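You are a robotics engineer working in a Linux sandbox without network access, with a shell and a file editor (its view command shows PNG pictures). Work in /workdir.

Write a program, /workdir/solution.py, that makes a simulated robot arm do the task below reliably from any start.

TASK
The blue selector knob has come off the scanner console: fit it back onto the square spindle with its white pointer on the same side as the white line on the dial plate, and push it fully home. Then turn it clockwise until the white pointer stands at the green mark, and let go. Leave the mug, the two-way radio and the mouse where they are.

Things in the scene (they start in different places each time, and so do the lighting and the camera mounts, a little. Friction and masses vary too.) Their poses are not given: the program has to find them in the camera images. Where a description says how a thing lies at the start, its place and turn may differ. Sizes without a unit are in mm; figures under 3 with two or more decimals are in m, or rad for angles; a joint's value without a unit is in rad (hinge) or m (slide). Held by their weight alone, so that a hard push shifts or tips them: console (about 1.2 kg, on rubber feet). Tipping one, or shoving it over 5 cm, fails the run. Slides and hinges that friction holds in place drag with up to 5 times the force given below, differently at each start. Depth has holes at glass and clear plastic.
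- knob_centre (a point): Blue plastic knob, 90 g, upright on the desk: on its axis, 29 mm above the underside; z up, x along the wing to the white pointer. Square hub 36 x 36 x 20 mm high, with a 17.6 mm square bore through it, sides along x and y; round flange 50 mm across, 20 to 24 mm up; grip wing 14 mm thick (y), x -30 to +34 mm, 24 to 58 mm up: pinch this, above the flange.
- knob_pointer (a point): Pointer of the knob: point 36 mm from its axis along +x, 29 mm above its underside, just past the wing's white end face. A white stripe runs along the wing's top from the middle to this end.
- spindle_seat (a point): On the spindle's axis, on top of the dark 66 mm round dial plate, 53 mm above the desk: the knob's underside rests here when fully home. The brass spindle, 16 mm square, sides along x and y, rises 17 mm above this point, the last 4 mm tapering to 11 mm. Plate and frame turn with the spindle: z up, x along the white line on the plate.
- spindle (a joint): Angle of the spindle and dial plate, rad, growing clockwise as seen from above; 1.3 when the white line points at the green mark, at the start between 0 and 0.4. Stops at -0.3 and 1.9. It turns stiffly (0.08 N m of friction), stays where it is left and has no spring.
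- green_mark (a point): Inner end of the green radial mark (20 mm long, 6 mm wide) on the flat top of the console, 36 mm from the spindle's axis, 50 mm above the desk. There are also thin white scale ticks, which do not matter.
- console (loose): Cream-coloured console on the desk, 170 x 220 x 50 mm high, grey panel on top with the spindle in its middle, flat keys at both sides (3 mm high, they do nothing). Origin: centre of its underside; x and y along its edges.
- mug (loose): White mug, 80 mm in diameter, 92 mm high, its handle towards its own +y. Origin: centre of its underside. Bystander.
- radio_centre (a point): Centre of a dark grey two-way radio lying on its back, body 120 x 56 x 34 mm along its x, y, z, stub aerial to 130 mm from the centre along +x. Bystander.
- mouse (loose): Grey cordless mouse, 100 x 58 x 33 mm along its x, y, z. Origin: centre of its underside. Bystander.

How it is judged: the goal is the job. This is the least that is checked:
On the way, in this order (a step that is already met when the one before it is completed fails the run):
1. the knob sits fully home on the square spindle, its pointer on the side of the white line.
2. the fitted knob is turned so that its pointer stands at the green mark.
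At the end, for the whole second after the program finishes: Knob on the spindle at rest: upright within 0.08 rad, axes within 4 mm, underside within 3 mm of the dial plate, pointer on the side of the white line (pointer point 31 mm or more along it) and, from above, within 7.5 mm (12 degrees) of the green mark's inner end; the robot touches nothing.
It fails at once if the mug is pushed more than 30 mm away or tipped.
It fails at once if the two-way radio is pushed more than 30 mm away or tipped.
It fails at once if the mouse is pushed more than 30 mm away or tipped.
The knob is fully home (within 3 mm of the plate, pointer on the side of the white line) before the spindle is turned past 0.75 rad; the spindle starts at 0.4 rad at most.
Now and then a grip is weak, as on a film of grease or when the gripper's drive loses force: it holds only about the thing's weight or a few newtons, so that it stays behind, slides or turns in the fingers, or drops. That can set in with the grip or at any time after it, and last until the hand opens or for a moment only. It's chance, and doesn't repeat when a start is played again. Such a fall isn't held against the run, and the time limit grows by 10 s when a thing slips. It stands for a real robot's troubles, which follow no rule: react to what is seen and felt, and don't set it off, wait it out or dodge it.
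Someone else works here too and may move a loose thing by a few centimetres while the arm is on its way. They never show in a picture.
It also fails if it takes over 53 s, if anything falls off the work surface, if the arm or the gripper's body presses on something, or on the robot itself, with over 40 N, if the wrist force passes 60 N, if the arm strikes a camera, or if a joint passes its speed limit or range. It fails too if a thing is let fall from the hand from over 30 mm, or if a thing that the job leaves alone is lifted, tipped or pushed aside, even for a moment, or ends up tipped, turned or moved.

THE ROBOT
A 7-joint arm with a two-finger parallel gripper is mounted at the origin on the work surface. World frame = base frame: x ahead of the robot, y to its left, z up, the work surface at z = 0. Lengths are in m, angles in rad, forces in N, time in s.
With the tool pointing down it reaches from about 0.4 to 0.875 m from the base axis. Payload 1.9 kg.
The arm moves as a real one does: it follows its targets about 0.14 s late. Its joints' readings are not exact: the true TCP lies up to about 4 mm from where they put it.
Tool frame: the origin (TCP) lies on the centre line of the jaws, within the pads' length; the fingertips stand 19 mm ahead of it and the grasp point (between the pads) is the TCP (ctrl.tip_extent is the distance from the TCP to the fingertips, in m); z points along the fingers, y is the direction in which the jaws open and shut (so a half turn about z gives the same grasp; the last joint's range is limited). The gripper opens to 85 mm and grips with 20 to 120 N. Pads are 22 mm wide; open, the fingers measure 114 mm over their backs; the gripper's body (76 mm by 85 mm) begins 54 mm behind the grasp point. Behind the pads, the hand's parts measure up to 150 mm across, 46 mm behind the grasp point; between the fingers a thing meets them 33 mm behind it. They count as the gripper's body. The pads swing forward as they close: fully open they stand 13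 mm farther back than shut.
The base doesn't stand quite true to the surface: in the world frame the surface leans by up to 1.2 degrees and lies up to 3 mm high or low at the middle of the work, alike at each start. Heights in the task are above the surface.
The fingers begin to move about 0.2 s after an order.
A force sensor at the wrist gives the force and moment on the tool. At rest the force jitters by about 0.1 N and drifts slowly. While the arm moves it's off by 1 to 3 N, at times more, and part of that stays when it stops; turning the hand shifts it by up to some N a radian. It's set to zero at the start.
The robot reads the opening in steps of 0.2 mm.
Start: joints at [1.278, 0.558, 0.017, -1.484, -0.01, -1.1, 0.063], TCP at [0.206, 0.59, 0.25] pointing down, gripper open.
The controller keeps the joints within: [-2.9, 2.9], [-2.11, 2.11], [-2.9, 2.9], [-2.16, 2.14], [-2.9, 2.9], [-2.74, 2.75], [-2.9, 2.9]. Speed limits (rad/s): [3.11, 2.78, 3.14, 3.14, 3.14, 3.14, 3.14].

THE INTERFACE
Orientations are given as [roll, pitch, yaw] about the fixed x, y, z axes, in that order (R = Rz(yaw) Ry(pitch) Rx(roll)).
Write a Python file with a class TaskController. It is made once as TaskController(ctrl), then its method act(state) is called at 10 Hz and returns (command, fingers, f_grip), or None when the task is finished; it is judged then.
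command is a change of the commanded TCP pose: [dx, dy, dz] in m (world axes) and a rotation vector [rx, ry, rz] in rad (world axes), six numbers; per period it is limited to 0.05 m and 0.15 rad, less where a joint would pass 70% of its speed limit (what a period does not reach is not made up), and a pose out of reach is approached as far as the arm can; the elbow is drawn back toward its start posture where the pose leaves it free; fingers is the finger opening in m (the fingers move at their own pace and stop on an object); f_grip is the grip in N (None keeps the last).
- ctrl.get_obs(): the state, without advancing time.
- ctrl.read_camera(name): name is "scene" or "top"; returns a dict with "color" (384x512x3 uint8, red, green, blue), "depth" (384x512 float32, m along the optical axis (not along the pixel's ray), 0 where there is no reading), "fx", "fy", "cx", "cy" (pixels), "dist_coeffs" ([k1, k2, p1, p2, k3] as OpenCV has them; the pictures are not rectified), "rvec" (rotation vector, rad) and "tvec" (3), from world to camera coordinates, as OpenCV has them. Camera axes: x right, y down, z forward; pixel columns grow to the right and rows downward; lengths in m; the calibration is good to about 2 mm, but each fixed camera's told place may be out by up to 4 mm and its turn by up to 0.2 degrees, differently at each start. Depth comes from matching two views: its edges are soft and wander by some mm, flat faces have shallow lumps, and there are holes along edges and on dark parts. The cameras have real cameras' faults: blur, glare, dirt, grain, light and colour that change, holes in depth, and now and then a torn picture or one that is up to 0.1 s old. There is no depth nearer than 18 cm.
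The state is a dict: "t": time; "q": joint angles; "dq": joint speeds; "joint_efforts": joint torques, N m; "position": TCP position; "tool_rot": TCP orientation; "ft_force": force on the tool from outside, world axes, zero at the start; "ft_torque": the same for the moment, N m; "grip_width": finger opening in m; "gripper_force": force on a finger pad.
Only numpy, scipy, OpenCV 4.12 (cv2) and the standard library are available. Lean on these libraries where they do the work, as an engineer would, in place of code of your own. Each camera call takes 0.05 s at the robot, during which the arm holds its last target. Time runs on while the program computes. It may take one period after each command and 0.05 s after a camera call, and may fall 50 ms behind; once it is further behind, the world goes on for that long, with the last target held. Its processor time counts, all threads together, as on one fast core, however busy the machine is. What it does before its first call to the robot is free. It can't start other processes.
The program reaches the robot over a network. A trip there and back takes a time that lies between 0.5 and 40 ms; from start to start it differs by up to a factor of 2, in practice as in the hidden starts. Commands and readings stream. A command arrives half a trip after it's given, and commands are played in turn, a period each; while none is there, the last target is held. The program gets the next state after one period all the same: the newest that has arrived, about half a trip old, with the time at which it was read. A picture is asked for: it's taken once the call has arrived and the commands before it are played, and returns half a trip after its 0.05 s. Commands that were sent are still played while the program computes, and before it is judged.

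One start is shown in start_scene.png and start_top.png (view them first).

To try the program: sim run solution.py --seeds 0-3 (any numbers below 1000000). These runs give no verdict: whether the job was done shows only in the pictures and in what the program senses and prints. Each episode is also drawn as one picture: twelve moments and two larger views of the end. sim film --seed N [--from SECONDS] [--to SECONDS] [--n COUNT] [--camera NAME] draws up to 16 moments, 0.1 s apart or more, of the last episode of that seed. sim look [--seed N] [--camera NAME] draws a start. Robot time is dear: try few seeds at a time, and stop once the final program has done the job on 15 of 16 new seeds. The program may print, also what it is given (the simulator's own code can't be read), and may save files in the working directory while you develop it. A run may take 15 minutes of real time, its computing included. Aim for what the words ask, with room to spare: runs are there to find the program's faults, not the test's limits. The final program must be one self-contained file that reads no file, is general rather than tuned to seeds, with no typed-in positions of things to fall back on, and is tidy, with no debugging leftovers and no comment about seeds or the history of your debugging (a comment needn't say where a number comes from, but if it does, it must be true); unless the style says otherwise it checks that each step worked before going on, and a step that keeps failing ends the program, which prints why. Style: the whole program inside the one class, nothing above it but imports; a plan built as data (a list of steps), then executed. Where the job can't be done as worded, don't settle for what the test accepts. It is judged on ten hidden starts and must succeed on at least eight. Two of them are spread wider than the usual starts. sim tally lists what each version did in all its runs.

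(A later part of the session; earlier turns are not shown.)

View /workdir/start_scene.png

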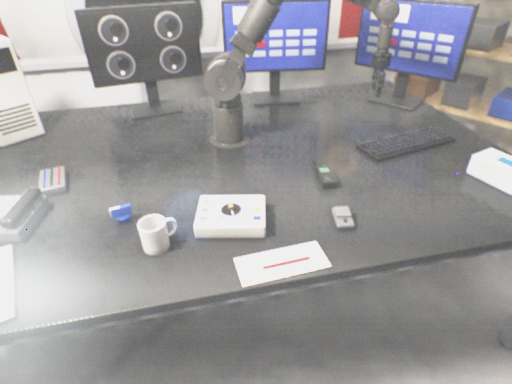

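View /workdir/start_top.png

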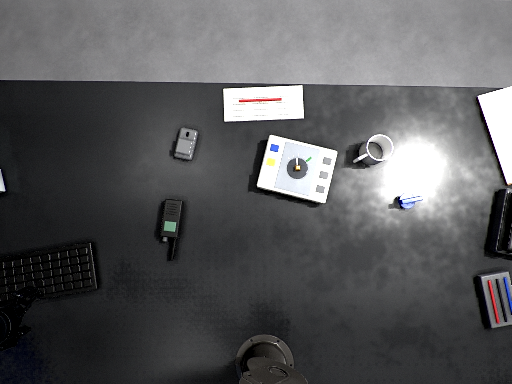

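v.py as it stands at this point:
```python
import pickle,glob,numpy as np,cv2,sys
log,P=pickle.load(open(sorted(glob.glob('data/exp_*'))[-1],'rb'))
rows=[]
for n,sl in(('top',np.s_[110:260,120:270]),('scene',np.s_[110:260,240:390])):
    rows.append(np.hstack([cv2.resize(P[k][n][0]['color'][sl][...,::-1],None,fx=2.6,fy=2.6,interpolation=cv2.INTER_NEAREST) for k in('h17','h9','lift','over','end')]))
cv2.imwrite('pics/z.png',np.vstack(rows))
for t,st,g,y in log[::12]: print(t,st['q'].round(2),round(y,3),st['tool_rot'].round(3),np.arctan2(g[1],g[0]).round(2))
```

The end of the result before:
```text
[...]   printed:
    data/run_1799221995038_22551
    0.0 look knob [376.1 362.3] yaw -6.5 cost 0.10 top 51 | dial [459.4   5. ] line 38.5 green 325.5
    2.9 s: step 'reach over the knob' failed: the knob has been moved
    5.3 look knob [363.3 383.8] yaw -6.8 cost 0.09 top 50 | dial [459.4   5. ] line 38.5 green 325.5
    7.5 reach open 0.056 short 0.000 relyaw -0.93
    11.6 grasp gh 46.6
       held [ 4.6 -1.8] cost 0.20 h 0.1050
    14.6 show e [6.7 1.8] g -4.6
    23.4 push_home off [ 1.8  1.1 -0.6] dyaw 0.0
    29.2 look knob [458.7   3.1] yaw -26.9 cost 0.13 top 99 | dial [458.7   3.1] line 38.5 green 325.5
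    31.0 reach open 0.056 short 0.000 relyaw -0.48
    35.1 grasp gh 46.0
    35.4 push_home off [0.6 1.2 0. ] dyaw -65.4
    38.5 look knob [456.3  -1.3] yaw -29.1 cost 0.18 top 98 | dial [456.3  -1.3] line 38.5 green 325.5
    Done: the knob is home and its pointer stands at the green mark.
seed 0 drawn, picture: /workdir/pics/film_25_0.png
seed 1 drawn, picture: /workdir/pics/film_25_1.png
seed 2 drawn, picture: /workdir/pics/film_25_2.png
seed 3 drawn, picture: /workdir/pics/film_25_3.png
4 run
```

```bash
cd /workdir; cat > v.py <<'E'
import glob,numpy as np,cv2,sys
rows=[]
for p in sys.argv[1:]:
    t=[]
    fs=sorted(glob.glob(f'data/run_*{p}_*top.npz'))
    for f in [f for f in fs if 'show' in f or 'look' in f][1:]:
        d=np.load(f)
        if 'show' in f: P=d['pos']
        else:
            L=[l for l in open(glob.glob(f'data/run_*{p}.log')[0]) if ' turn ' in l or ' fit ' in l] ;P=np.array(L[-1].split('p[')[1].split(']')[0].split(),float)/1e3
        u=cv2.projectPoints(P[None],d['rvec'],d['tvec'],d['matrix'],d['dist'])[0].ravel().astype(int)
        im=cv2.resize(d['colour'][u[1]-30:u[1]+30,u[0]-30:u[0]+30,::-1],(300,300),interpolation=cv2.INTER_NEAREST)
        cv2.putText(im,f.split('_',2)[2][:-8],(3,14),0,.45,(0,0,255));t.append(im)
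    t=t[:6];rows.append(np.hstack(t+[np.zeros((300,300,3),np.uint8)]*(6-len(t))))
cv2.imwrite('pics/z.png',np.vstack(rows))
E
python3 v.py 22548 22547 22549 22551; awk '$1>13 && $1<30' data/run_*22551.log
```

View /workdir/pics/z.png

```text
13.05 show e[-33.9   1.9   4.3] p[405.3 385.3 149.6] y0.391/0.177 F[ 0.  -0.5 -1.1] M[0.01  0.04  0.004] w13.6 g28
13.15 show e[-35.6   3.1   4.1] p[423.8 384.6 149.5] y0.522/0.299 F[ 1.1 -0.6 -1.6] M[ 0.008  0.014 -0.008] w13.6 g28
13.25 show e[-34.8   4.2   4. ] p[443.5 383.2 149.4] y0.645/0.428 F[-1.5 -0.9 -1.7] M[0.011 0.012 0.001] w13.6 g28
13.35 show e[-31.6   4.8   3.9] p[463.1 381.1 149.4] y0.751/0.553 F[-0.2 -1.3  0.9] M[ 0.007 -0.003  0.   ] w13.6 g28
13.45 show e[-26.1   4.5   3.8] p[481.2 378.5 149.3] y0.832/0.668 F[ 0.8 -0.5 -0.8] M[-0.005 -0.007  0.001] w13.6 g28
13.55 show e[-18.7   3.5   3.6] p[496.5 375.8 149.2] y0.883/0.763 F[-0.9 -1.2 -2.8] M[-0.008 -0.032 -0.003] w13.6 g28
13.65 show e[-10.1   1.8   3.5] p[507.8 373.5 149. ] y0.900/0.833 F[ 1.1 -0.4 -1.5] M[-0.003 -0.033  0.008] w13.6 g28
13.75 show e[-3.4  0.4  3.4] p[514.5 372.1 148.9] y0.900/0.874 F[-0.4 -1.2 -0.2] M[-0.004 -0.016  0.003] w13.6 g28
13.85 show e[-1.   0.4  3.3] p[517.  372.1 148.9] y0.900/0.893 F[ 0.  -0.9 -1.3] M[-0.008 -0.003  0.   ] w13.6 g28
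13.95 show e[-0.   1.1  2.9] p[517.9 372.8 148.4] y0.900/0.903 F[-0.2  0.1 -1. ] M[ 0.006  0.013 -0.001] w13.6 g28
14.59 show e[0.3 0.2 1. ] p[518.2 371.9 146.5] y0.900/0.900 F[-0.2 -0.2 -1.2] M[-0.007  0.017  0.001] w13.6 g28
14.69 carry e[-0.8  5.6  0.9] p[518.1 372.  146.5] y0.897/0.901 F[-0.4  0.1 -1.4] M[ 0.022  0.006 -0.001] w13.6 g28
14.79 carry e[-2.9 19.2  0.8] p[518.5 370.1 146.5] y0.889/0.900 F[-0.3 -0.3 -1.3] M[ 0.002  0.009 -0.001] w13.6 g28
14.89 carry e[-4.3 39.5  0.3] p[520.4 365.6 146.2] y0.875/0.900 F[-0.1  1.2 -0.4] M[ 0.141 -0.016 -0.003] w13.6 g28
14.99 carry e[-5.4 54.8 -1.7] p[521.9 348.2 144.4] y0.857/0.893 F[-0.5  1.  -2.3] M[ 0.094  0.024 -0.004] w13.6 g28
15.09 carry e[-2.8 64.3 -1.3] p[525.  319.3 145.2] y0.835/0.876 F[-0.7 -0.4 -0.7] M[ 0.046  0.002 -0.002] w13.6 g28
15.19 carry e[ 2.7 71.6 -0.3] p[528.1 284.9 146.5] y0.811/0.856 F[ 1.   0.6 -0.1] M[ 0.038 -0.015  0.005] w13.6 g28
15.29 carry e[ 8.8 75.  -0. ] p[528.3 245.9 147.1] y0.786/0.834 F[-1.7 -1.2 -1.1] M[ 0.024 -0.019  0.003] w13.6 g28
15.39 carry e[15.  73.9  0.1] p[525.4 204.2 147.6] y0.761/0.809 F[ 1.9  1.7 -1.9] M[-0.001 -0.022 -0.001] w13.6 g28
15.49 carry e[20.1 68.7  0.3] p[519.  162.4 148.2] y0.737/0.783 F[ 1.2 -0.2 -0. ] M[-0.024 -0.02   0.008] w13.6 g28
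15.59 carry e[23.1 60.4  0.6] p[509.5 123.  148.8] y0.715/0.758 F[-0.  -0.4 -2.4] M[-0.042 -0.008  0.001] w13.6 g28
15.69 carry e[23.5 49.8  0.9] p[498.   87.7 149.3] y0.697/0.734 F[ 1.5 -1.3 -1.6] M[-0.047  0.004 -0.003] w13.6 g28
15.79 carry e[21.  38.   1.1] p[485.9  58.2 149.7] y0.683/0.712 F[ 1.1 -0.7 -2.3] M[-0.05   0.018  0.002] w13.6 g28
15.89 carry e[16.2 25.7  1.3] p[474.7  35.3 150.1] y0.675/0.695 F[ 0.1 -1.3 -1.9] M[-0.053  0.028 -0.003] w13.6 g28
15.99 carry e[ 9.4 13.3  1.4] p[465.6  19.4 150.2] y0.672/0.682 F[ 0.5 -1.9 -2.2] M[-0.059  0.033  0.001] w13.6 g28
16.09 carry e[3.5 4.5 1.3] p[459.8  10.5 150.1] y0.672/0.675 F[-1.3 -0.9 -2. ] M[-0.047  0.034 -0.003] w13.6 g28
16.19 carry e[1.3 1.5 1.1] p[457.5   7.5 149.9] y0.672/0.673 F[-0.1 -0.8 -1.1] M[-0.015  0.024 -0.005] w13.6 g28
16.65 fit e[ 0.3 -0.3  1.6] p[456.5   5.8 149.7] y0.672/0.671 F[-0.2 -0.2 -1. ] M[-0.002  0.015  0.003] w13.6 g28
16.75 fit e[ 0.4 -0.6  3.7] p[456.6   5.4 149.7] y0.672/0.670 F[-0.1 -0.4 -1.2] M[0.004 0.014 0.007] w13.6 g28
16.85 fit e[ 0.8 -1.3  6.9] p[457.1   4.8 149.7] y0.672/0.668 F[-0.1 -0.3 -1.5] M[ 0.004  0.025 -0.008] w13.6 g28
16.95 fit e[ 1.1 -1.   9.5] p[457.4   5.  148.2] y0.672/0.669 F[-0.3  0.3 -0.6] M[0.003 0.012 0.009] w13.6 g28
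17.05 fit e[ 0.9 -0.4  9.8] p[457.1   5.6 144.1] y0.672/0.670 F[ 0.1  0.3 -0.5] M[ 0.013  0.011 -0.006] w13.6 g28
17.15 fit e[ 0.5 -0.1  9.2] p[456.7   6.  139. ] y0.672/0.671 F[ 0.3  0.4 -1.5] M[ 0.008  0.006 -0.006] w13.6 g28
17.25 fit e[0.2 0.1 8.2] p[456.5   6.2 134. ] y0.672/0.672 F[ 0.2 -0.7 -1.9] M[ 0.004  0.011 -0.001] w13.6 g28
17.35 fit e[0.1 0.2 7. ] p[456.4   6.3 129.5] y0.672/0.672 F[ 0.  -0.4 -1.1] M[0.003 0.01  0.006] w13.6 g28
17.45 fit e[0.1 0.3 5.3] p[456.3   6.3 125.8] y0.672/0.672 F[ 0.1 -0.3 -1.8] M[ 0.005  0.007 -0.002] w13.6 g28
17.55 fit e[0.  0.3 3.2] p[456.3   6.3 123. ] y0.672/0.672 F[-0.2 -0.3 -1.4] M[0.004 0.005 0.005] w13.6 g28
17.65 fit e[0.  0.3 1.5] p[456.3   6.3 121.3] y0.672/0.672 F[ 0.3 -0.4 -1.3] M[ 0.004  0.005 -0.007] w13.6 g28
17.75 fit e[-0.   0.3  1. ] p[456.3   6.3 120.8] y0.672/0.672 F[ 0.3 -0.3 -1.1] M[0.008 0.005 0.001] w13.6 g28
17.85 fit e[-0.2  0.2  0.9] p[456.1   6.3 120.7] y0.672/0.672 F[ 0.1  0.2 -0.9] M[ 0.007  0.011 -0.   ] w13.6 g28
17.95 fit e[-0.4  0.2  0.9] p[455.8   6.3 120.7] y0.672/0.672 F[ 0.1 -0.  -1. ] M[0.005 0.002 0.003] w13.6 g28
18.05 fit e[-0.7  0.2  1.2] p[455.6   6.3 120.5] y0.672/0.672 F[-0.  -0.3 -1.1] M[0.001 0.002 0.001] w13.6 g28
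18.15 fit e[-1.   0.2  1.4] p[455.2   6.2 120.2] y0.672/0.672 F[ 0.4 -0.6 -0.8] M[ 0.014  0.002 -0.005] w13.6 g28
18.25 fit e[-1.1  0.2  1.4] p[455.2   6.2 119.7] y0.672/0.672 F[ 0.6 -0.4 -1. ] M[ 0.006 -0.003 -0.006] w13.6 g28
18.35 fit e[-1.2  0.2  1.3] p[455.1   6.2 119.1] y0.672/0.672 F[ 0.5 -0.2 -0.7] M[ 0.002  0.001 -0.003] w13.6 g28
18.45 fit e[-1.2  0.1  1.3] p[455.    6.2 118.5] y0.672/0.672 F[ 0.4 -0.4 -1.1] M[-0.004  0.002 -0.003] w13.6 g28
18.55 fit e[-1.3  0.1  1.3] p[455.    6.2 118. ] y0.672/0.672 F[ 0.6 -0.4 -1.3] M[ 0.005  0.003 -0.009] w13.6 g28
18.65 fit e[-1.3  0.1  1.3] p[455.    6.2 117.5] y0.672/0.672 F[ 0.3 -0.2 -1.2] M[ 0.004  0.002 -0.   ] w13.6 g28
18.75 fit e[-1.3  0.1  1.3] p[454.9   6.2 117. ] y0.672/0.672 F[ 0.1 -0.2 -1.3] M[ 0.01   0.006 -0.001] w13.6 g28
18.85 fit e[-1.4  0.1  1.3] p[454.9   6.2 116.5] y0.672/0.672 F[ 0.1 -0.2 -1.2] M[ 0.01  -0.002 -0.004] w13.6 g28
18.95 fit e[-1.4  0.1  1.3] p[454.9   6.2 116. ] y0.672/0.672 F[ 0.2 -0.1 -1.1] M[ 0.012  0.006 -0.004] w13.6 g28
19.05 fit e[-1.4  0.1  1.3] p[454.9   6.2 115.5] y0.672/0.672 F[ 0.1 -0.2 -1.2] M[ 0.007 -0.001  0.   ] w13.6 g28
19.15 fit e[-1.4  0.1  1.3] p[454.9   6.2 115. ] y0.672/0.672 F[ 0.1 -0.2 -1.3] M[0.004 0.01  0.001] w13.6 g28
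19.25 fit e[-0.5  0.2  1.6] p[455.7   6.3 114.7] y0.672/0.672 F[ 0.  -0.5 -0.6] M[0.01  0.    0.001] w13.6 g28
19.35 fit e[0.1 0.3 1.8] p[456.4   6.3 114.4] y0.672/0.672 F[-0.2 -0.4 -0.8] M[0.005 0.002 0.008] w13.6 g28
19.45 fit e[0.1 0.3 1.8] p[456.4   6.3 114. ] y0.672/0.672 F[-0.2 -0.4 -0.9] M[0.005 0.001 0.003] w13.6 g28
19.55 fit e[0.1 0.3 1.8] p[456.4   6.3 113.5] y0.672/0.672 F[ 0.3 -0.4 -1.1] M[ 0.001  0.006 -0.005] w13.6 g28
19.65 fit e[0.2 0.3 1.8] p[456.5   6.4 113. ] y0.672/0.672 F[ 0.5 -0.2 -0.5] M[ 0.055 -0.052 -0.007] w13.6 g28
19.75 fit e[0.3 0.4 1.8] p[456.6   6.4 112.5] y0.672/0.672 F[0.9 0.3 0.2] M[ 0.151 -0.171  0.001] w13.6 g28
19.85 fit e[0.5 0.4 1.8] p[456.7   6.5 112. ] y0.672/0.672 F[1.7 0.8 0.7] M[ 0.284 -0.306 -0.006] w13.6 g28
19.95 fit e[0.5 0.5 1.8] p[456.8   6.6 111.6] y0.672/0.672 F[1.8 2.2 2.6] M[ 0.503 -0.421 -0.009] w13.6 g29
20.05 fit e[0.6 0.7 1.8] p[456.9   6.7 111.1] y0.672/0.672 F[2.2 3.6 4.8] M[ 0.793 -0.49  -0.008] w13.6 g29
20.15 fit e[0.6 0.7 1.8] p[456.9   6.9 110.7] y0.672/0.672 F[2.1 4.6 6.6] M[ 1.089 -0.519 -0.012] w13.6 g30
20.25 fit e[0.7 0.7 1.7] p[456.9   7.1 110.4] y0.672/0.672 F[2.3 5.2 7.7] M[ 1.237 -0.536 -0.008] w13.6 g30
20.35 fit e[0.7 0.7 1.7] p[457.    7.3 110.1] y0.672/0.673 F[2.  5.4 9.6] M[ 1.246 -0.556 -0.009] w13.6 g31
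20.45 fit e[0.7 0.7 1.6] p[457.    7.3 109.9] y0.672/0.673 F[ 2.3  4.5 10.1] M[ 1.087 -0.576 -0.004] w13.6 g31
20.55 fit e[0.9 0.8 1.7] p[457.1   7.4 109.8] y0.672/0.672 F[-0.4  4.5 11.6] M[1.071 0.084 0.   ] w13.6 g31
20.65 fit e[0.8 0.9 1.6] p[457.1   7.5 109.6] y0.672/0.672 F[ 1.2  4.8 -2.3] M[ 1.007 -0.366 -0.008] w13.6 g28
20.75 fit e[0.8 0.7 1.6] p[457.    7.5 109.1] y0.672/0.672 F[1.4 4.3 0.2] M[ 1.017 -0.374 -0.015] w13.6 g29
20.85 fit e[0.8 0.6 1.7] p[457.    7.6 108.7] y0.672/0.672 F[1.9 4.6 0.2] M[ 1.081 -0.426 -0.025] w13.6 g29
20.95 fit e[0.8 0.5 1.8] p[457.1   7.6 108.3] y0.672/0.672 F[2.1 4.3 0.2] M[ 0.962 -0.404 -0.024] w13.6 g29
21.05 fit e[0.8 0.3 1.8] p[457.1   7.6 107.9] y0.672/0.672 F[ 1.8  4.2 -0.1] M[ 0.952 -0.381 -0.035] w13.6 g29
21.15 fit e[0.8 0.2 1.9] p[457.1   7.7 107.4] y0.672/0.672 F[1.5 4.  0. ] M[ 0.9   -0.332 -0.033] w13.6 g29
21.25 fit e[0.8 0.1 1.9] p[457.1   7.7 107. ] y0.672/0.672 F[ 1.2  3.5 -0. ] M[ 0.813 -0.266 -0.029] w13.6 g29
21.35 fit e[0.9 0.  2. ] p[457.1   7.8 106.6] y0.672/0.672 F[ 0.8  3.  -0.3] M[ 0.686 -0.19  -0.032] w13.6 g29
21.45 fit e[0.9 0.  2. ] p[457.2   7.8 106.1] y0.672/0.672 F[ 0.5  2.3 -0.2] M[ 0.561 -0.095 -0.026] w13.6 g29
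21.55 fit e[0.9 0.  2.1] p[457.2   7.8 105.7] y0.672/0.672 F[-0.2  1.8 -0.5] M[ 0.431  0.023 -0.016] w13.6 g29
21.65 push_home e[1.  0.1 2.1] p[457.2   7.9 105.2] y0.672/0.672 F[-0.6  1.  -0.7] M[ 0.323  0.14  -0.024] w13.6 g29
21.75 push_home e[1.  0.1 2.1] p[457.3   7.9 104.7] y0.672/0.672 F[-1.2  1.  -0.5] M[ 0.262  0.245 -0.009] w13.6 g29
21.85 push_home e[1.2 0.2 2.1] p[457.5   8.  104.3] y0.672/0.672 F[-0.9  1.1 -0.4] M[ 0.294  0.28  -0.017] w13.6 g29
21.95 push_home e[1.3 0.3 2.2] p[457.6   8.2 103.8] y0.672/0.672 F[-1.4  1.2 -0.4] M[ 0.317  0.299 -0.017] w13.6 g29
22.05 push_home e[1.4 0.4 2.2] p[457.7   8.2 103.3] y0.672/0.672 F[-1.2  1.6 -0.8] M[ 0.366  0.335 -0.019] w13.6 g29
22.15 push_home e[1.6 0.5 2.2] p[457.8   8.3 102.9] y0.672/0.672 F[-1.6  1.5 -0.7] M[ 0.423  0.385 -0.027] w13.6 g29
22.25 push_home e[1.7 0.5 2.3] p[457.9   8.4 102.4] y0.672/0.672 F[-2.1  2.2 -0.5] M[ 0.487  0.444 -0.02 ] w13.6 g29
22.35 push_home e[1.8 0.6 2.3] p[458.    8.4 101.9] y0.672/0.672 F[-2.4  2.7 -0. ] M[ 0.567  0.508 -0.034] w13.6 g29
22.45 push_home e[1.2 0.2 2. ] p[457.4   8.1 101.2] y0.672/0.672 F[-0.7  0.5 -0.7] M[ 0.152  0.098 -0.006] w13.6 g29
22.55 push_home e[ 1. -0.  2.] p[457.2   7.9 100.6] y0.672/0.672 F[ 0.3  1.2 -0.5] M[ 0.34  -0.035 -0.013] w13.6 g29
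22.65 push_home e[0.8 0.2 1.9] p[457.    8.1 100.1] y0.672/0.672 F[ 0.5 -0.  -0.6] M[ 0.066 -0.068 -0.005] w13.6 g29
22.75 push_home e[0.6 0.4 1.9] p[456.9   8.3  99.5] y0.672/0.672 F[ 1.2  0.5 -0.7] M[ 0.138 -0.175 -0.01 ] w13.6 g29
22.85 push_home e[0.5 0.5 1.8] p[456.8   8.4  99. ] y0.672/0.672 F[ 1.2  0.7 -0.8] M[ 0.162 -0.21  -0.005] w13.6 g29
22.95 push_home e[0.5 0.6 1.8] p[456.7   8.5  98.4] y0.672/0.672 F[ 1.4  0.6 -0.4] M[ 0.177 -0.226 -0.008] w13.6 g29
23.05 push_home e[0.6 0.3 1.9] p[456.8   8.2  98. ] y0.672/0.672 F[ 2.5  1.9 -0.5] M[ 0.466 -0.448 -0.023] w13.6 g29
23.15 push_home e[0.6 0.2 1.9] p[456.9   8.1  97.6] y0.672/0.672 F[ 2.6  1.6 -0.6] M[ 0.366 -0.445 -0.007] w13.6 g29
23.25 push_home e[0.7 0.2 2.1] p[456.9   8.1  97.3] y0.672/0.672 F[ 1.9  2.7 11.8] M[ 0.626 -0.19  -0.02 ] w13.6 g31
23.35 push_home e[0.7 0.2 2.1] p[457.    8.1  97.2] y0.672/0.672 F[ 0.8  3.3 19.9] M[ 0.814  0.119 -0.012] w13.6 g33
23.45 push_home e[0.7 0.2 2. ] p[457.    8.1  97.1] y0.672/0.672 F[ 0.   3.9 24.7] M[ 0.905  0.258 -0.011] w13.6 g34
23.55 turn e[ 0. -0. -1.] p[457.    8.1  97.2] y0.672/0.672 F[-0.6  5.  30.4] M[ 1.137  0.427 -0.007] w13.0 g87
23.65 turn e[-0.   0.  -1.7] p[457.    8.1  97.2] y0.669/0.672 F[ 0.5  4.8 26.6] M[ 1.1    0.187 -0.042] w13.0 g86
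23.75 turn e[-0.1  0.  -2.3] p[456.9   8.1  97.3] y0.660/0.672 F[ 3.3  4.9 20.7] M[ 1.148 -0.423 -0.043] w13.0 g85
23.85 turn e[-0.3  0.1 -2.6] p[456.7   8.1  97.4] y0.646/0.669 F[ 7.2  4.  13.6] M[ 0.881 -1.328  0.005] w13.0 g85
23.95 turn e[-1.   0.1 -2.4] p[456.1   8.   97.5] y0.626/0.658 F[7.4 3.  6.1] M[ 0.595 -1.415  0.008] w13.0 g84
24.05 turn e[-3.1 -0.2 -2.2] p[454.5   7.7  97.7] y0.601/0.642 F[ 4.4  2.  -1.5] M[ 0.413 -0.753  0.028] w13.0 g84
24.15 turn e[-4.9 -0.3 -1.9] p[452.9   7.4  98. ] y0.571/0.620 F[ 2.7  0.2 -2.6] M[ 0.132 -0.723  0.052] w13.0 g83
24.25 turn e[-4.5 -0.3 -0.5] p[453.4   7.3  99.4] y0.536/0.591 F[ 0.3  0.4 -1.2] M[ 0.007  0.031 -0.001] w13.0 g84
24.35 turn e[-3.7 -0.3  0.5] p[454.3   7.2 100.5] y0.496/0.559 F[-4.4 -1.  -2.2] M[-0.226  0.966  0.036] w13.0 g84
24.45 turn e[-2.5  0.   0.6] p[455.4   7.3 100.6] y0.452/0.522 F[-4.3 -1.5 -1.3] M[-0.141  0.923  0.042] w13.0 g84
24.55 turn e[-1.2  0.3  0.7] p[456.6   7.4 100.6] y0.404/0.483 F[-3.7 -0.5 -0.8] M[-0.108  0.827  0.237] w13.0 g84
24.65 turn e[-1.   0.5  0.6] p[456.8   7.4 100.6] y0.353/0.439 F[-3.  -0.8 -0.3] M[-0.075  0.776  0.29 ] w13.0 g85
24.75 turn e[-1.   0.6  0.7] p[456.8   7.2 100.6] y0.300/0.391 F[-2.9 -0.7 -1.2] M[-0.043  0.698  0.289] w13.0 g84
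24.85 turn e[-0.9  0.7  0.7] p[456.9   7.1 100.6] y0.243/0.339 F[-2.9 -0.1 -1.8] M[0.02  0.664 0.294] w13.0 g84
24.95 turn e[-0.9  0.8  0.7] p[456.9   7.  100.6] y0.185/0.285 F[-3.1  0.3 -0.2] M[0.098 0.63  0.292] w13.0 g84
25.05 turn e[-0.8  0.9  0.7] p[457.    6.8 100.6] y0.126/0.228 F[-2.1  1.7 -0.4] M[0.183 0.606 0.29 ] w13.0 g85
25.15 turn e[-0.7  1.   0.7] p[457.    6.6 100.6] y0.065/0.170 F[-2.2  0.9 -0.7] M[0.259 0.576 0.295] w13.0 g85
25.25 turn e[-0.7  1.2  0.7] p[457.1   6.5 100.6] y0.005/0.111 F[-1.9  1.6 -0.9] M[0.346 0.564 0.293] w13.0 g85
25.35 turn e[-0.6  1.3  0.7] p[457.1   6.3 100.6] y-0.056/0.050 F[-2.5  1.6 -0.1] M[0.446 0.558 0.292] w13.0 g85
25.45 turn e[-0.5  1.4  0.7] p[457.1   6.1 100.6] y-0.115/-0.010 F[-2.6  2.6  0.9] M[0.535 0.556 0.291] w13.0 g85
25.55 turn e[-0.5  1.4  0.7] p[457.1   5.9 100.6] y-0.173/-0.070 F[-2.1  3.1  0.9] M[0.622 0.554 0.292] w13.0 g85
25.65 turn e[-0.4  1.4  0.7] p[457.1   5.8 100.6] y-0.230/-0.129 F[-2.2  2.9  1.1] M[0.681 0.524 0.296] w13.0 g85
25.75 turn e[-0.3  1.4  0.7] p[457.1   5.6 100.7] y-0.284/-0.186 F[-2.3  3.7  0.7] M[0.708 0.498 0.288] w13.0 g85
25.85 turn e[-0.3  1.4  0.7] p[457.1   5.5 100.7] y-0.335/-0.241 F[-1.4  2.5  1.3] M[0.736 0.461 0.289] w13.0 g85
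25.95 turn e[-0.2  1.4  0.8] p[457.    5.3 100.7] y-0.382/-0.294 F[-1.7  2.6  0. ] M[0.73  0.437 0.29 ] w13.0 g85
26.05 turn e[-0.2  1.4  0.8] p[457.    5.2 100.7] y-0.426/-0.344 F[-1.7  3.1  0.2] M[0.745 0.417 0.291] w13.0 g85
26.15 turn e[-0.1  1.4  0.8] p[457.    5.1 100.7] y-0.466/-0.391 F[-1.   4.1  1. ] M[0.776 0.394 0.3  ] w13.0 g85
26.25 turn e[-0.1  1.2  0.8] p[456.9   5.  100.7] y-0.501/-0.433 F[-1.6  3.5  1.1] M[0.78  0.386 0.299] w13.0 g85
26.35 turn e[-0.1  1.2  0.8] p[456.9   4.9 100.7] y-0.531/-0.472 F[-1.3  3.3  0.7] M[0.744 0.365 0.292] w13.0 g85
26.45 turn e[-0.1  1.1  0.8] p[456.8   4.8 100.7] y-0.557/-0.506 F[-1.3  4.4  0.1] M[0.912 0.388 0.295] w13.0 g85
26.55 turn e[0.  0.8 0.8] p[456.8   4.6 100.7] y-0.576/-0.536 F[-1.8  3.7  0. ] M[0.845 0.401 0.289] w13.0 g85
26.65 turn e[0.1 0.3 0.8] p[456.9   4.2 100.8] y-0.591/-0.560 F[-1.3  3.  -1.7] M[0.696 0.304 0.288] w13.0 g85
26.75 turn e[0.2 0.2 0.8] p[456.9   4.1 100.8] y-0.599/-0.578 F[-1.1  2.6 -2.1] M[0.655 0.286 0.296] w13.0 g84
26.85 turn e[0.2 0.1 0.8] p[456.9   4.1 100.8] y-0.602/-0.591 F[-1.1  2.2 -2.7] M[0.565 0.292 0.285] w13.0 g84
26.95 turn e[0.1 0.1 0.8] p[456.9   4.1 100.8] y-0.602/-0.599 F[-1.2  1.9 -2.5] M[0.481 0.342 0.296] w13.0 g84
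27.05 turn e[0.1 0.1 0.8] p[456.9   4.  100.8] y-0.602/-0.604 F[-1.4  1.7 -2.3] M[0.429 0.367 0.288] w13.0 g84
27.15 turn e[0.1 0.1 0.8] p[456.9   4.  100.8] y-0.602/-0.607 F[-1.6  1.4 -2.4] M[0.403 0.396 0.282] w13.0 g84
27.25 let_go e[0.2 0.2 0.7] p[456.9   4.2 100.7] y-0.602/-0.607 F[-1.9 -2.2  3.8] M[-0.462  0.443  0.25 ] w13.0 g85
27.35 let_go e[0.2 0.4 0.4] p[457.    4.3 100.3] y-0.602/-0.604 F[-1.9 -4.5  7. ] M[-0.875  0.385  0.234] w13.0 g86
27.45 let_go e[0.6 0.8 0.3] p[457.4   4.8 100.2] y-0.602/-0.606 F[-0.1 -0.5 -0.6] M[-0.003  0.005 -0.008] w20.1 g0
27.55 let_go e[1.6 1.3 0.5] p[458.4   5.3 100.5] y-0.602/-0.603 F[-0.4 -0.2 -1.1] M[0.012 0.011 0.   ] w35.0 g0
27.65 let_go e[2.5 1.2 1.2] p[459.3   5.2 101.1] y-0.602/-0.602 F[-0.1 -0.7 -0.7] M[ 0.001  0.013 -0.005] w40.0 g0
27.75 let_go e[ 3.2  1.  -3. ] p[460.    4.9 101.7] y-0.602/-0.602 F[-0.2 -0.6 -0.6] M[ 0.006  0.018 -0.001] w40.0 g0
27.85 let_go e[  3.9   0.4 -13.8] p[460.7   4.4 103.4] y-0.602/-0.602 F[ 0.3 -0.8 -0.8] M[ 0.005 -0.007  0.008] w40.0 g0
27.95 let_go e[  0.9   0.8 -23.8] p[457.6   4.8 108.8] y-0.602/-0.603 F[ 0.5 -0.3 -1.8] M[0.031 0.006 0.001] w40.0 g0
28.05 let_go e[ -4.3  -0.  -25.1] p[452.5   3.9 120.1] y-0.602/-0.605 F[-1.4 -0.6 -0.7] M[-0.007  0.089 -0.001] w40.0 g0
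28.15 let_go e[ -3.7  -0.9 -14.8] p[453.1   3.1 135.2] y-0.602/-0.606 F[ 0.9 -0.6 -1.4] M[-0.007  0.021  0.004] w40.0 g0
28.25 look e[-1.6 -5.6 -3.7] p[455.8   3.8 146.5] y-0.602/-0.604 F[ 0.2 -1.3 -0.6] M[-0.009 -0.003 -0.006] w40.0 g0
28.35 look e[ -2.1 -18.8  -0. ] p[456.7   6.3 150.6] y-0.602/-0.605 F[-0.3 -1.   0.6] M[-0.032  0.007 -0.008] w40.0 g0
28.45 look e[ -2.4 -35.6   0.2] p[457.5  13.9 151.8] y-0.602/-0.609 F[ 0.5 -0.6 -0.8] M[-0.055  0.018 -0.009] w40.0 g0
28.55 look e[ -0.5 -49.6   0.7] p[459.1  30.  153.4] y-0.602/-0.612 F[ 0.4 -1.1 -1.1] M[-0.05   0.006 -0.007] w40.0 g0
28.65 look e[  3.3 -57.7   1.7] p[460.2  54.1 155.4] y-0.602/-0.614 F[ 0.  -2.  -1.5] M[-0.039  0.002 -0.006] w40.0 g0
28.75 look e[  7.3 -57.7   2.4] p[459.8  84.4 157.3] y-0.602/-0.613 F[ 1.5 -0.3 -0.3] M[ 0.008 -0.01   0.006] w40.0 g0
28.85 look e[  9.7 -50.9   2.6] p[456.9 115.7 158.4] y-0.602/-0.611 F[-0.6 -0.4 -0.5] M[ 0.024  0.004 -0.007] w40.0 g0
28.95 look e[  9.3 -38.4   2.9] p[452.4 144.1 159.2] y-0.602/-0.608 F[ 0.  -1.3 -1.2] M[ 0.049  0.015 -0.002] w40.0 g0
29.05 look e[  6.1 -21.7   3.4] p[447.7 166.4 159.9] y-0.602/-0.606 F[-0.2  0.5 -0.5] M[ 0.069  0.028 -0.003] w40.0 g0
29.15 look e[ 2.5 -8.4  3.4] p[444.1 179.7 159.9] y-0.602/-0.604 F[-0.5  0.8 -0.6] M[0.067 0.02  0.007] w40.0 g0
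29.25 look e[ 0.9 -2.8  2.5] p[442.5 185.3 159. ] y-0.602/-0.603 F[-0.1  0.1  0.1] M[ 0.008  0.011 -0.01 ] w40.0 g0
29.89 reach e[-0.7  6.3  1.6] p[442.3 188.8 157.8] y-0.598/-0.602 F[ 0.5 -0.7 -0.1] M[0.01  0.017 0.005] w40.0 g0
29.99 reach e[-2.4 21.   3.2] p[444.4 187.1 158.2] y-0.587/-0.600 F[-0.5  0.1  0.1] M[ 0.046  0.026 -0.006] w40.0 g0
```

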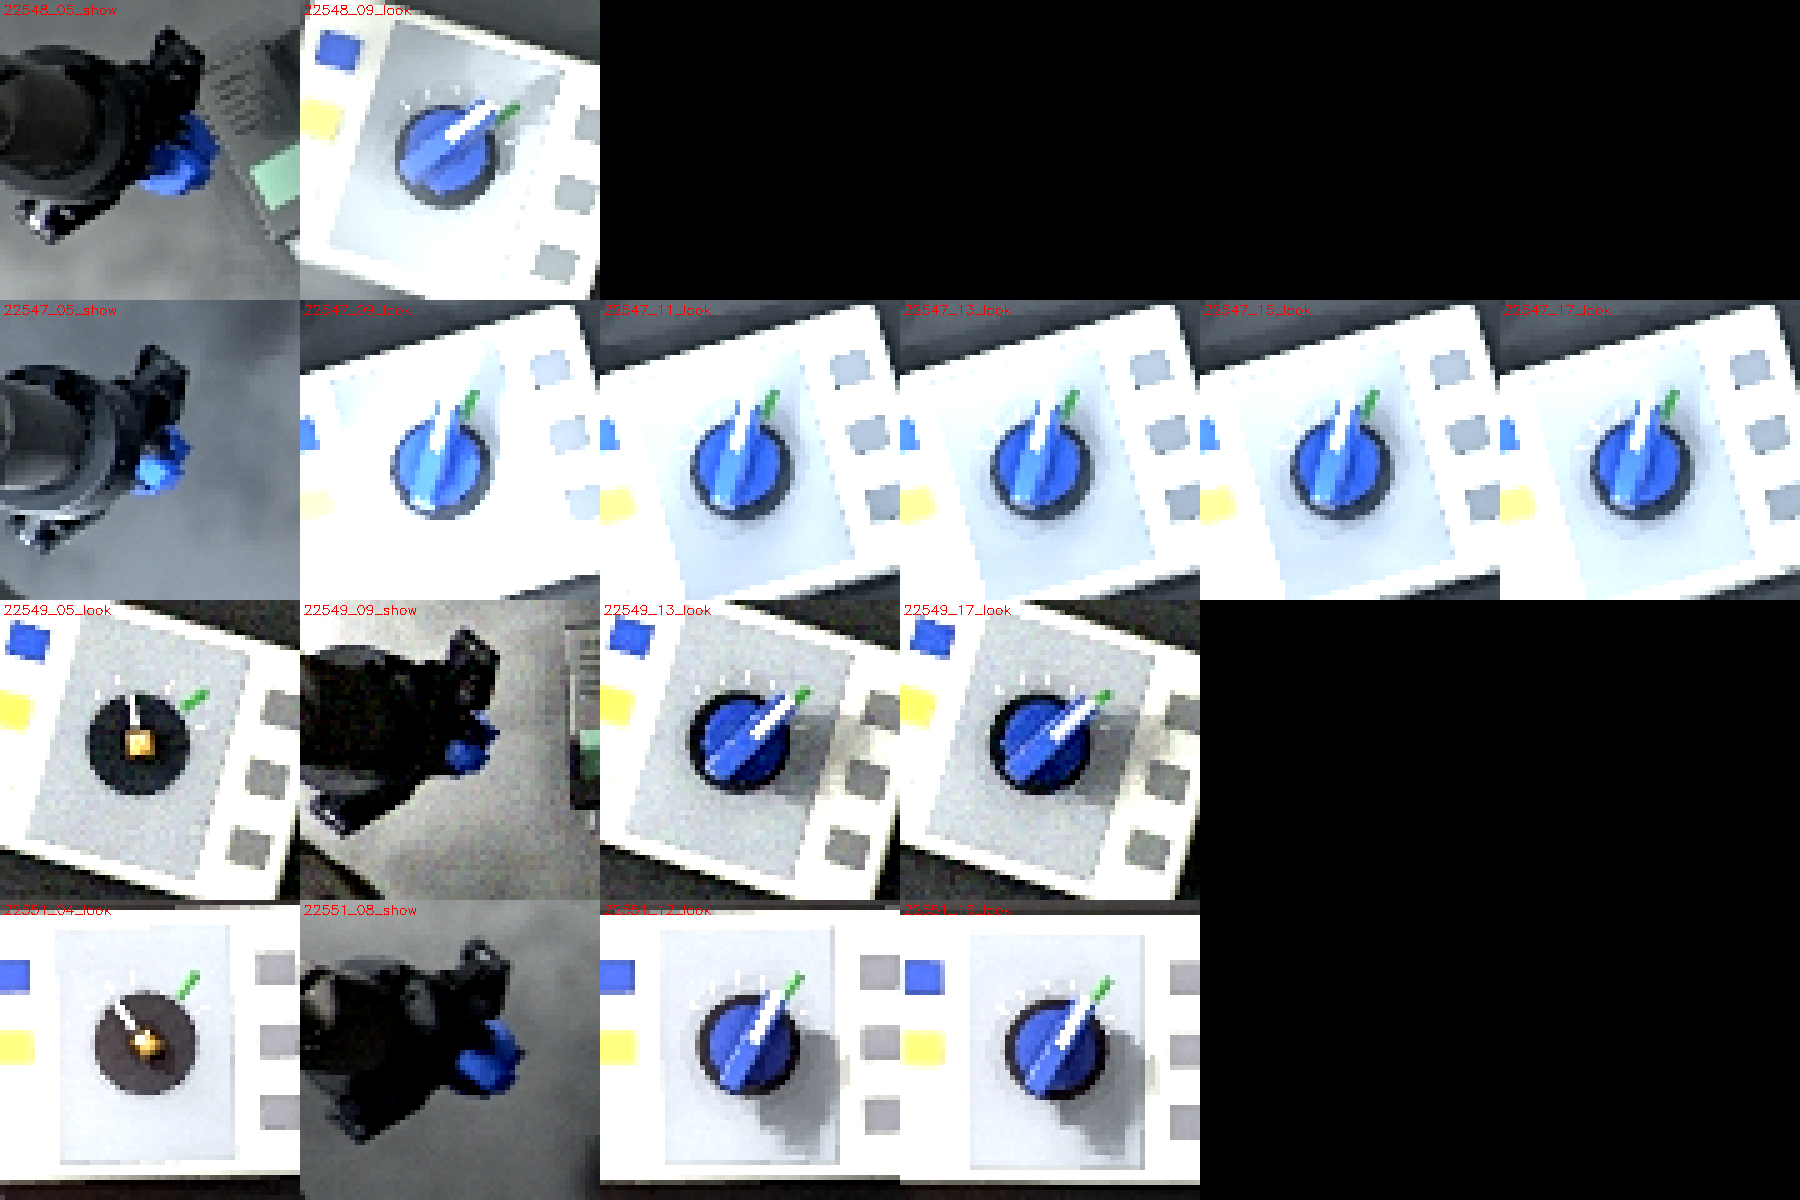

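```bash
cd /workdir; for p in 22548 22547 22549 22551; do echo $p; head -3 data/run_*$p.log; grep -B1 -A3 -E 'turn' data/run_*$p.log | awk '{a[NR]=$0} /let_go/&&!f{print a[NR-12];print a[NR-6];print a[NR-1];f=1} /let_go/{print} /turn/{f=0}'; done
cat > tv3.py <<'E'
import glob,numpy as np,cv2,sys
exec(open('solution.py').read())
def load(T,f):
    d=dict(np.load(f));T.desk=d['desk'];m=d['matrix']
    v=T.camera_model(dict(fx=m[0,0],fy=m[1,1],cx=m[0,2],cy=m[1,2],depth=d['depth'],dist_coeffs=d['dist'],rvec=d['rvec'],tvec=d['tvec']))
    v.update(name='top',colour=d['colour'].astype(np.float32),depth=d['depth'],points=v['origin']+v['rays']*d['depth'][...,None]);T.desk_seen={'top':T.fit_desk(v)}
    if not T.desk.any(): T.desk=T.desk_seen['top']
    return v,d
if __name__=='__main__':
  tiles=[]
  for f in sorted(glob.glob('data/run_*look_top.npz')):
    T=TaskController(None);v,d=load(T,f);T.KNOB_MATCH=9;k=T.find_knob(v)
    if k['height']==0: continue
    print(f[-25:],(k['xy']*1e3).round(1),np.degrees(k['yaw']).round(1),k['height'],round(k['cost'],2),round(k['top'],3))
    base=T.on_desk(k['xy'],k['height']);u=np.round(T.project(v,base+[0,0,.03])[0]).astype(int)-20
    im=v['colour'][u[1]:u[1]+40,u[0]:u[0]+40];b=np.clip(T.blueness(im)*255,0,255)
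    im=cv2.resize(np.hstack([im[...,::-1],np.dstack([b]*3)]).astype(np.uint8),None,fx=7,fy=7,interpolation=cv2.INTER_NEAREST)
    for P in np.split(base+T.knob_points@T.level(k['yaw']).T,T.knob_splits):
        cv2.polylines(im,[cv2.convexHull(((T.project(v,P)-u+.5)*7).astype(np.int32))],True,(0,0,255),1)
    tiles.append(im)
  tiles=tiles[:12];tiles+=[tiles[0]*0]*(-len(tiles)%3)
  cv2.imwrite('pics/z.png',np.vstack([np.hstack(tiles[i:i+3]) for i in range(0,len(tiles),3)]))
E
python3 tv3.py
```

View /workdir/pics/z.png

```text
22548
0.72 reach e[-2.   0.7  1.1] p[205.8 589.9 250.3] y1.236/1.235 F[-0.2 -0.1  0. ] M[-0.01   0.008  0.008] w85.4 g0
0.82 reach e[-8.2  2.4  1.9] p[205.8 589.9 250.3] y1.237/1.235 F[-0.3 -0.3 -0. ] M[-0.006  0.011 -0.007] w85.4 g0
0.92 reach e[-16.3   4.5   3.3] p[207.8 588.9 250.5] y1.240/1.239 F[-0.9 -0.4 -1. ] M[-0.014  0.046  0.001] w78.7 g0
24.30 turn e[-3.8 -4.2 -2.7] p[634.   15.7  97.7] y-0.731/-0.636 F[ 0.8 -3.2  3.6] M[-0.496 -0.055  0.099] w13.0 g81
24.90 turn e[-4.4 -4.5 -2.7] p[633.6  15.3  97.7] y-0.928/-0.887 F[-2.5 -3.4  6.5] M[-0.547  0.474  0.101] w13.0 g81
25.40 turn e[-3.7 -3.9 -3. ] p[633.8  15.3  97.4] y-0.942/-0.944 F[-11.4  -7.3  30.1] M[-1.292  2.338  0.091] w13.0 g84
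25.50 let_go e[-3.5 -3.9 -2.9] p[634.   15.4  97.6] y-0.942/-0.944 F[-13.9  -8.3  20.3] M[-1.479  2.778  0.103] w13.0 g82
25.60 let_go e[-2.9 -3.5 -2.8] p[634.7  15.8  97.6] y-0.942/-0.944 F[-10.2  -8.3  16.5] M[-1.466  2.079  0.081] w13.0 g81
25.70 let_go e[-1.9 -2.1 -3. ] p[635.7  17.1  97.4] y-0.942/-0.944 F[-0.9 -2.9  4.9] M[-0.308  0.161 -0.009] w20.1 g2
22547
0.69 reach e[-0.7  0.4  1.1] p[205.8 589.9 250.3] y1.229/1.235 F[-0.1  0.1 -0.1] M[-0.002  0.002 -0.   ] w85.4 g0
0.79 reach e[-2.7  1.4  1.7] p[205.8 589.9 250.3] y1.212/1.233 F[-0.1  0.3 -0. ] M[-0.002  0.003  0.001] w85.4 g0
0.89 reach e[-5.9  2.9  2.7] p[205.9 589.8 250.3] y1.183/1.224 F[-0.6  0.4 -0.2] M[0.022 0.035 0.002] w77.6 g0
25.50 turn e[-1.8 -0.1  0. ] p[609.  120.5  99.5] y-0.175/-0.091 F[-2.3  1.8  0.4] M[0.359 0.363 0.313] w13.0 g78
26.10 turn e[-1.6  0.4  0.1] p[609.4 122.3  99.6] y-0.354/-0.321 F[-2.8  3.3 -2.2] M[0.661 0.608 0.31 ] w13.0 g78
26.60 turn e[-0.2  0.8 -0.7] p[610.5 122.9  98.8] y-0.367/-0.369 F[-9.  -3.1  4.1] M[-0.735  1.767  0.19 ] w13.0 g80
26.70 let_go e[ 0.4  1.2 -0.6] p[611.2 123.3  98.9] y-0.367/-0.369 F[-3.9 -2.4 -3.4] M[-0.539  0.722  0.172] w13.0 g78
26.80 let_go e[ 1.7  2.  -0.3] p[612.5 124.1  99.1] y-0.367/-0.368 F[-2.2 -0.6 -8.4] M[-0.073  0.335  0.145] w13.0 g78
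26.90 let_go e[3.  2.3 0.8] p[613.8 124.4 100.2] y-0.367/-0.367 F[-0.6  0.6  0.4] M[ 0.01  -0.006 -0.004] w21.2 g0
42.17 push_home e[ 0.3  0.6 -0.2] p[623.5 121.   96.5] y-0.250/-0.250 F[-0.8  0.7 16.2] M[-0.083  0.083 -0.016] w13.8 g29
42.77 turn e[-0.4 -0.9 -1.8] p[623.1 120.1  96.7] y-0.345/-0.303 F[4.6 9.5 7. ] M[ 1.824 -1.02   0.093] w13.0 g78
43.27 turn e[-1.8 -3.6 -1.8] p[622.4 118.8  96.8] y-0.367/-0.364 F[1.9 4.8 5.4] M[ 0.862 -0.57   0.291] w13.0 g79
43.38 let_go e[-1.8 -3.6 -1.8] p[622.4 118.8  96.8] y-0.367/-0.366 F[2.1 4.7 5. ] M[ 0.868 -0.586  0.287] w13.0 g79
43.48 let_go e[-1.8 -3.6 -1.8] p[622.4 118.8  96.8] y-0.367/-0.367 F[2.2 4.9 5. ] M[ 0.859 -0.584  0.279] w13.0 g79
43.58 let_go e[-2.8 -4.  -1.8] p[621.4 118.4  96.8] y-0.367/-0.369 F[-0.7  0.3  0.5] M[ 0.005  0.001 -0.004] w21.4 g0
22549
0.64 reach e[-1.1  0.5  1. ] p[205.8 589.9 250.3] y1.230/1.235 F[ 0.1 -0.3 -0.1] M[ 0.007  0.009 -0.004] w85.4 g0
0.74 reach e[-4.6  2.   1.4] p[205.8 589.9 250.3] y1.216/1.233 F[ 0.  -0.3 -0.1] M[-0.001 -0.002 -0.009] w85.4 g0
0.84 reach e[-10.1   4.3   2.1] p[206.1 589.8 250.3] y1.192/1.226 F[-0.3 -0.1  0. ] M[ 0.019  0.027 -0.008] w77.6 g0
35.14 turn e[-1.  -0.1  0.4] p[465.7 -90.  100.6] y-0.691/-0.607 F[-2.1 -1.3 -3.3] M[-0.193  0.389  0.216] w13.0 g80
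35.74 turn e[-0.7  0.3  0.5] p[467.2 -88.4 100.7] y-0.877/-0.844 F[-2.2 -0.6 -5.5] M[-0.098  0.495  0.213] w13.0 g80
36.24 turn e[-0.   0.7  0.6] p[467.9 -88.  100.7] y-0.890/-0.896 F[-1.8 -2.7 -3.4] M[-0.58   0.348  0.178] w13.0 g81
36.34 let_go e[0.2 0.7 0.3] p[468.  -87.9 100.4] y-0.890/-0.892 F[-6.4 -2.9  7. ] M[-0.678  1.202  0.117] w13.0 g83
36.44 let_go e[0.6 0.8 0.4] p[468.5 -87.8 100.6] y-0.890/-0.892 F[-5.8 -3.1 -0.3] M[-0.581  1.06   0.114] w13.0 g81
36.54 let_go e[1.7 1.2 0.5] p[469.6 -87.5 100.6] y-0.890/-0.893 F[-0.3 -0.4  0.5] M[-0.001 -0.009  0.003] w21.4 g0
44.88 push_home e[ 0.7  0.4 -0.7] p[475.8 -98.   98. ] y-0.773/-0.772 F[ 0.8  4.4 27.5] M[ 0.769 -0.143 -0.001] w13.6 g32
45.48 turn e[-0.7  0.  -3.8] p[475.1 -98.   98.4] y-0.868/-0.818 F[6.2 3.2 3.8] M[ 0.578 -1.428  0.059] w13.0 g80
45.98 turn e[-2.3 -0.2 -0.5] p[474.  -98.  101.7] y-0.890/-0.889 F[-3.6 -1.  -5. ] M[-0.17   0.718  0.093] w13.0 g80
46.08 let_go e[-1.6 -0.  -0.3] p[474.8 -97.9 101.9] y-0.890/-0.890 F[-3.8 -0.8 -5.1] M[-0.095  0.764  0.094] w13.0 g80
46.17 let_go e[-1.4 -0.  -0.2] p[475.  -97.9 102. ] y-0.890/-0.890 F[-3.9 -0.3 -4.9] M[0.011 0.793 0.088] w13.0 g80
46.27 let_go e[-0.5 -0.1  0.1] p[475.8 -98.  102.3] y-0.890/-0.891 F[-0.2 -0.3 -0.5] M[ 0.008 -0.005 -0.004] w21.4 g0
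22551
0.72 reach e[-2.3  1.9  2. ] p[205.8 589.9 250.3] y1.222/1.235 F[-0.3  0.  -0.2] M[-0.006  0.009  0.007] w85.4 g0
0.82 reach e[-9.1  7.5  5.4] p[205.8 589.9 250.3] y1.184/1.230 F[-0.2  0.2 -0.3] M[-0.001  0.004  0.002] w85.4 g0
0.92 reach e[-17.4  15.4  11.2] p[208.4 588.6 250.6] y1.121/1.212 F[-1.  1. -1.] M[0.008 0.054 0.005] w78.7 g0
26.05 turn e[-0.2  1.4  0.8] p[457.    5.2 100.7] y-0.426/-0.344 F[-1.7  3.1  0.2] M[0.745 0.417 0.291] w13.0 g85
26.65 turn e[0.1 0.3 0.8] p[456.9   4.2 100.8] y-0.591/-0.560 F[-1.3  3.  -1.7] M[0.696 0.304 0.288] w13.0 g85
27.15 turn e[0.1 0.1 0.8] p[456.9   4.  100.8] y-0.602/-0.607 F[-1.6  1.4 -2.4] M[0.403 0.396 0.282] w13.0 g84
27.25 let_go e[0.2 0.2 0.7] p[456.9   4.2 100.7] y-0.602/-0.607 F[-1.9 -2.2  3.8] M[-0.462  0.443  0.25 ] w13.0 g85
27.35 let_go e[0.2 0.4 0.4] p[457.    4.3 100.3] y-0.602/-0.604 F[-1.9 -4.5  7. ] M[-0.875  0.385  0.234] w13.0 g86
27.45 let_go e[0.6 0.8 0.3] p[457.4   4.8 100.2] y-0.602/-0.606 F[-0.1 -0.5 -0.6] M[-0.003  0.005 -0.008] w20.1 g0
35.35 push_home e[ 1.1  0.8 -0.5] p[453.1   2.2  97.3] y-0.470/-0.468 F[ 3.3  7.6 29.1] M[ 1.47  -0.664  0.131] w13.6 g33
35.95 turn e[-3.1 -0.2 -2.5] p[450.3   2.   97.9] y-0.577/-0.528 F[ 2.9  1.  -1.2] M[ 0.15  -0.7    0.045] w13.0 g79
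36.45 turn e[-0.8  0.9 -0.1] p[451.8   1.  100.4] y-0.602/-0.601 F[-2.2  0.2 -6.4] M[0.132 0.432 0.139] w13.0 g79
36.55 let_go e[-0.7  0.8  0. ] p[452.    0.9 100.4] y-0.602/-0.602 F[-2.   0.9 -6.6] M[0.247 0.401 0.14 ] w13.0 g79
36.65 let_go e[-0.6  0.8  0.1] p[452.    0.8 100.5] y-0.602/-0.602 F[-2.1  1.1 -6.2] M[0.296 0.407 0.141] w13.0 g79
36.75 let_go e[-0.1  0.5  0.3] p[452.6   0.6 100.7] y-0.602/-0.602 F[ 0.1 -0.2 -0.4] M[ 0.02  -0.016  0.001] w20.1 g0
038_22548_09_look_top.npz [639.7  19.1] -50.6 0.053 0.23 0.1
038_22549_13_look_top.npz [482.8 -95.5] -44.3 0.053 0.2 0.099
038_22549_17_look_top.npz [482.  -95.3] -45.3 0.053 0.23 0.101
038_22551_12_look_top.npz [458.7   3.1] -26.9 0.053 0.14 0.099
038_22551_16_look_top.npz [456.3  -1.3] -29.1 0.053 0.18 0.098
130_22547_09_look_top.npz [621.5 129.7] -17.0 0.053 0.49 0.099
130_22547_11_look_top.npz [619.  133.2] 123.1 0.053 1.05 0.087
130_22547_13_look_top.npz [622.4 128.9] -14.8 0.053 0.59 0.083
130_22547_15_look_top.npz [622.7 129. ] -15.8 0.053 0.56 0.083
130_22547_17_look_top.npz [622.5 129.3] -15.2 0.053 0.31 0.09
130_22547_21_look_top.npz [621.8 127.6] -19.5 0.053 0.39 0.097
```

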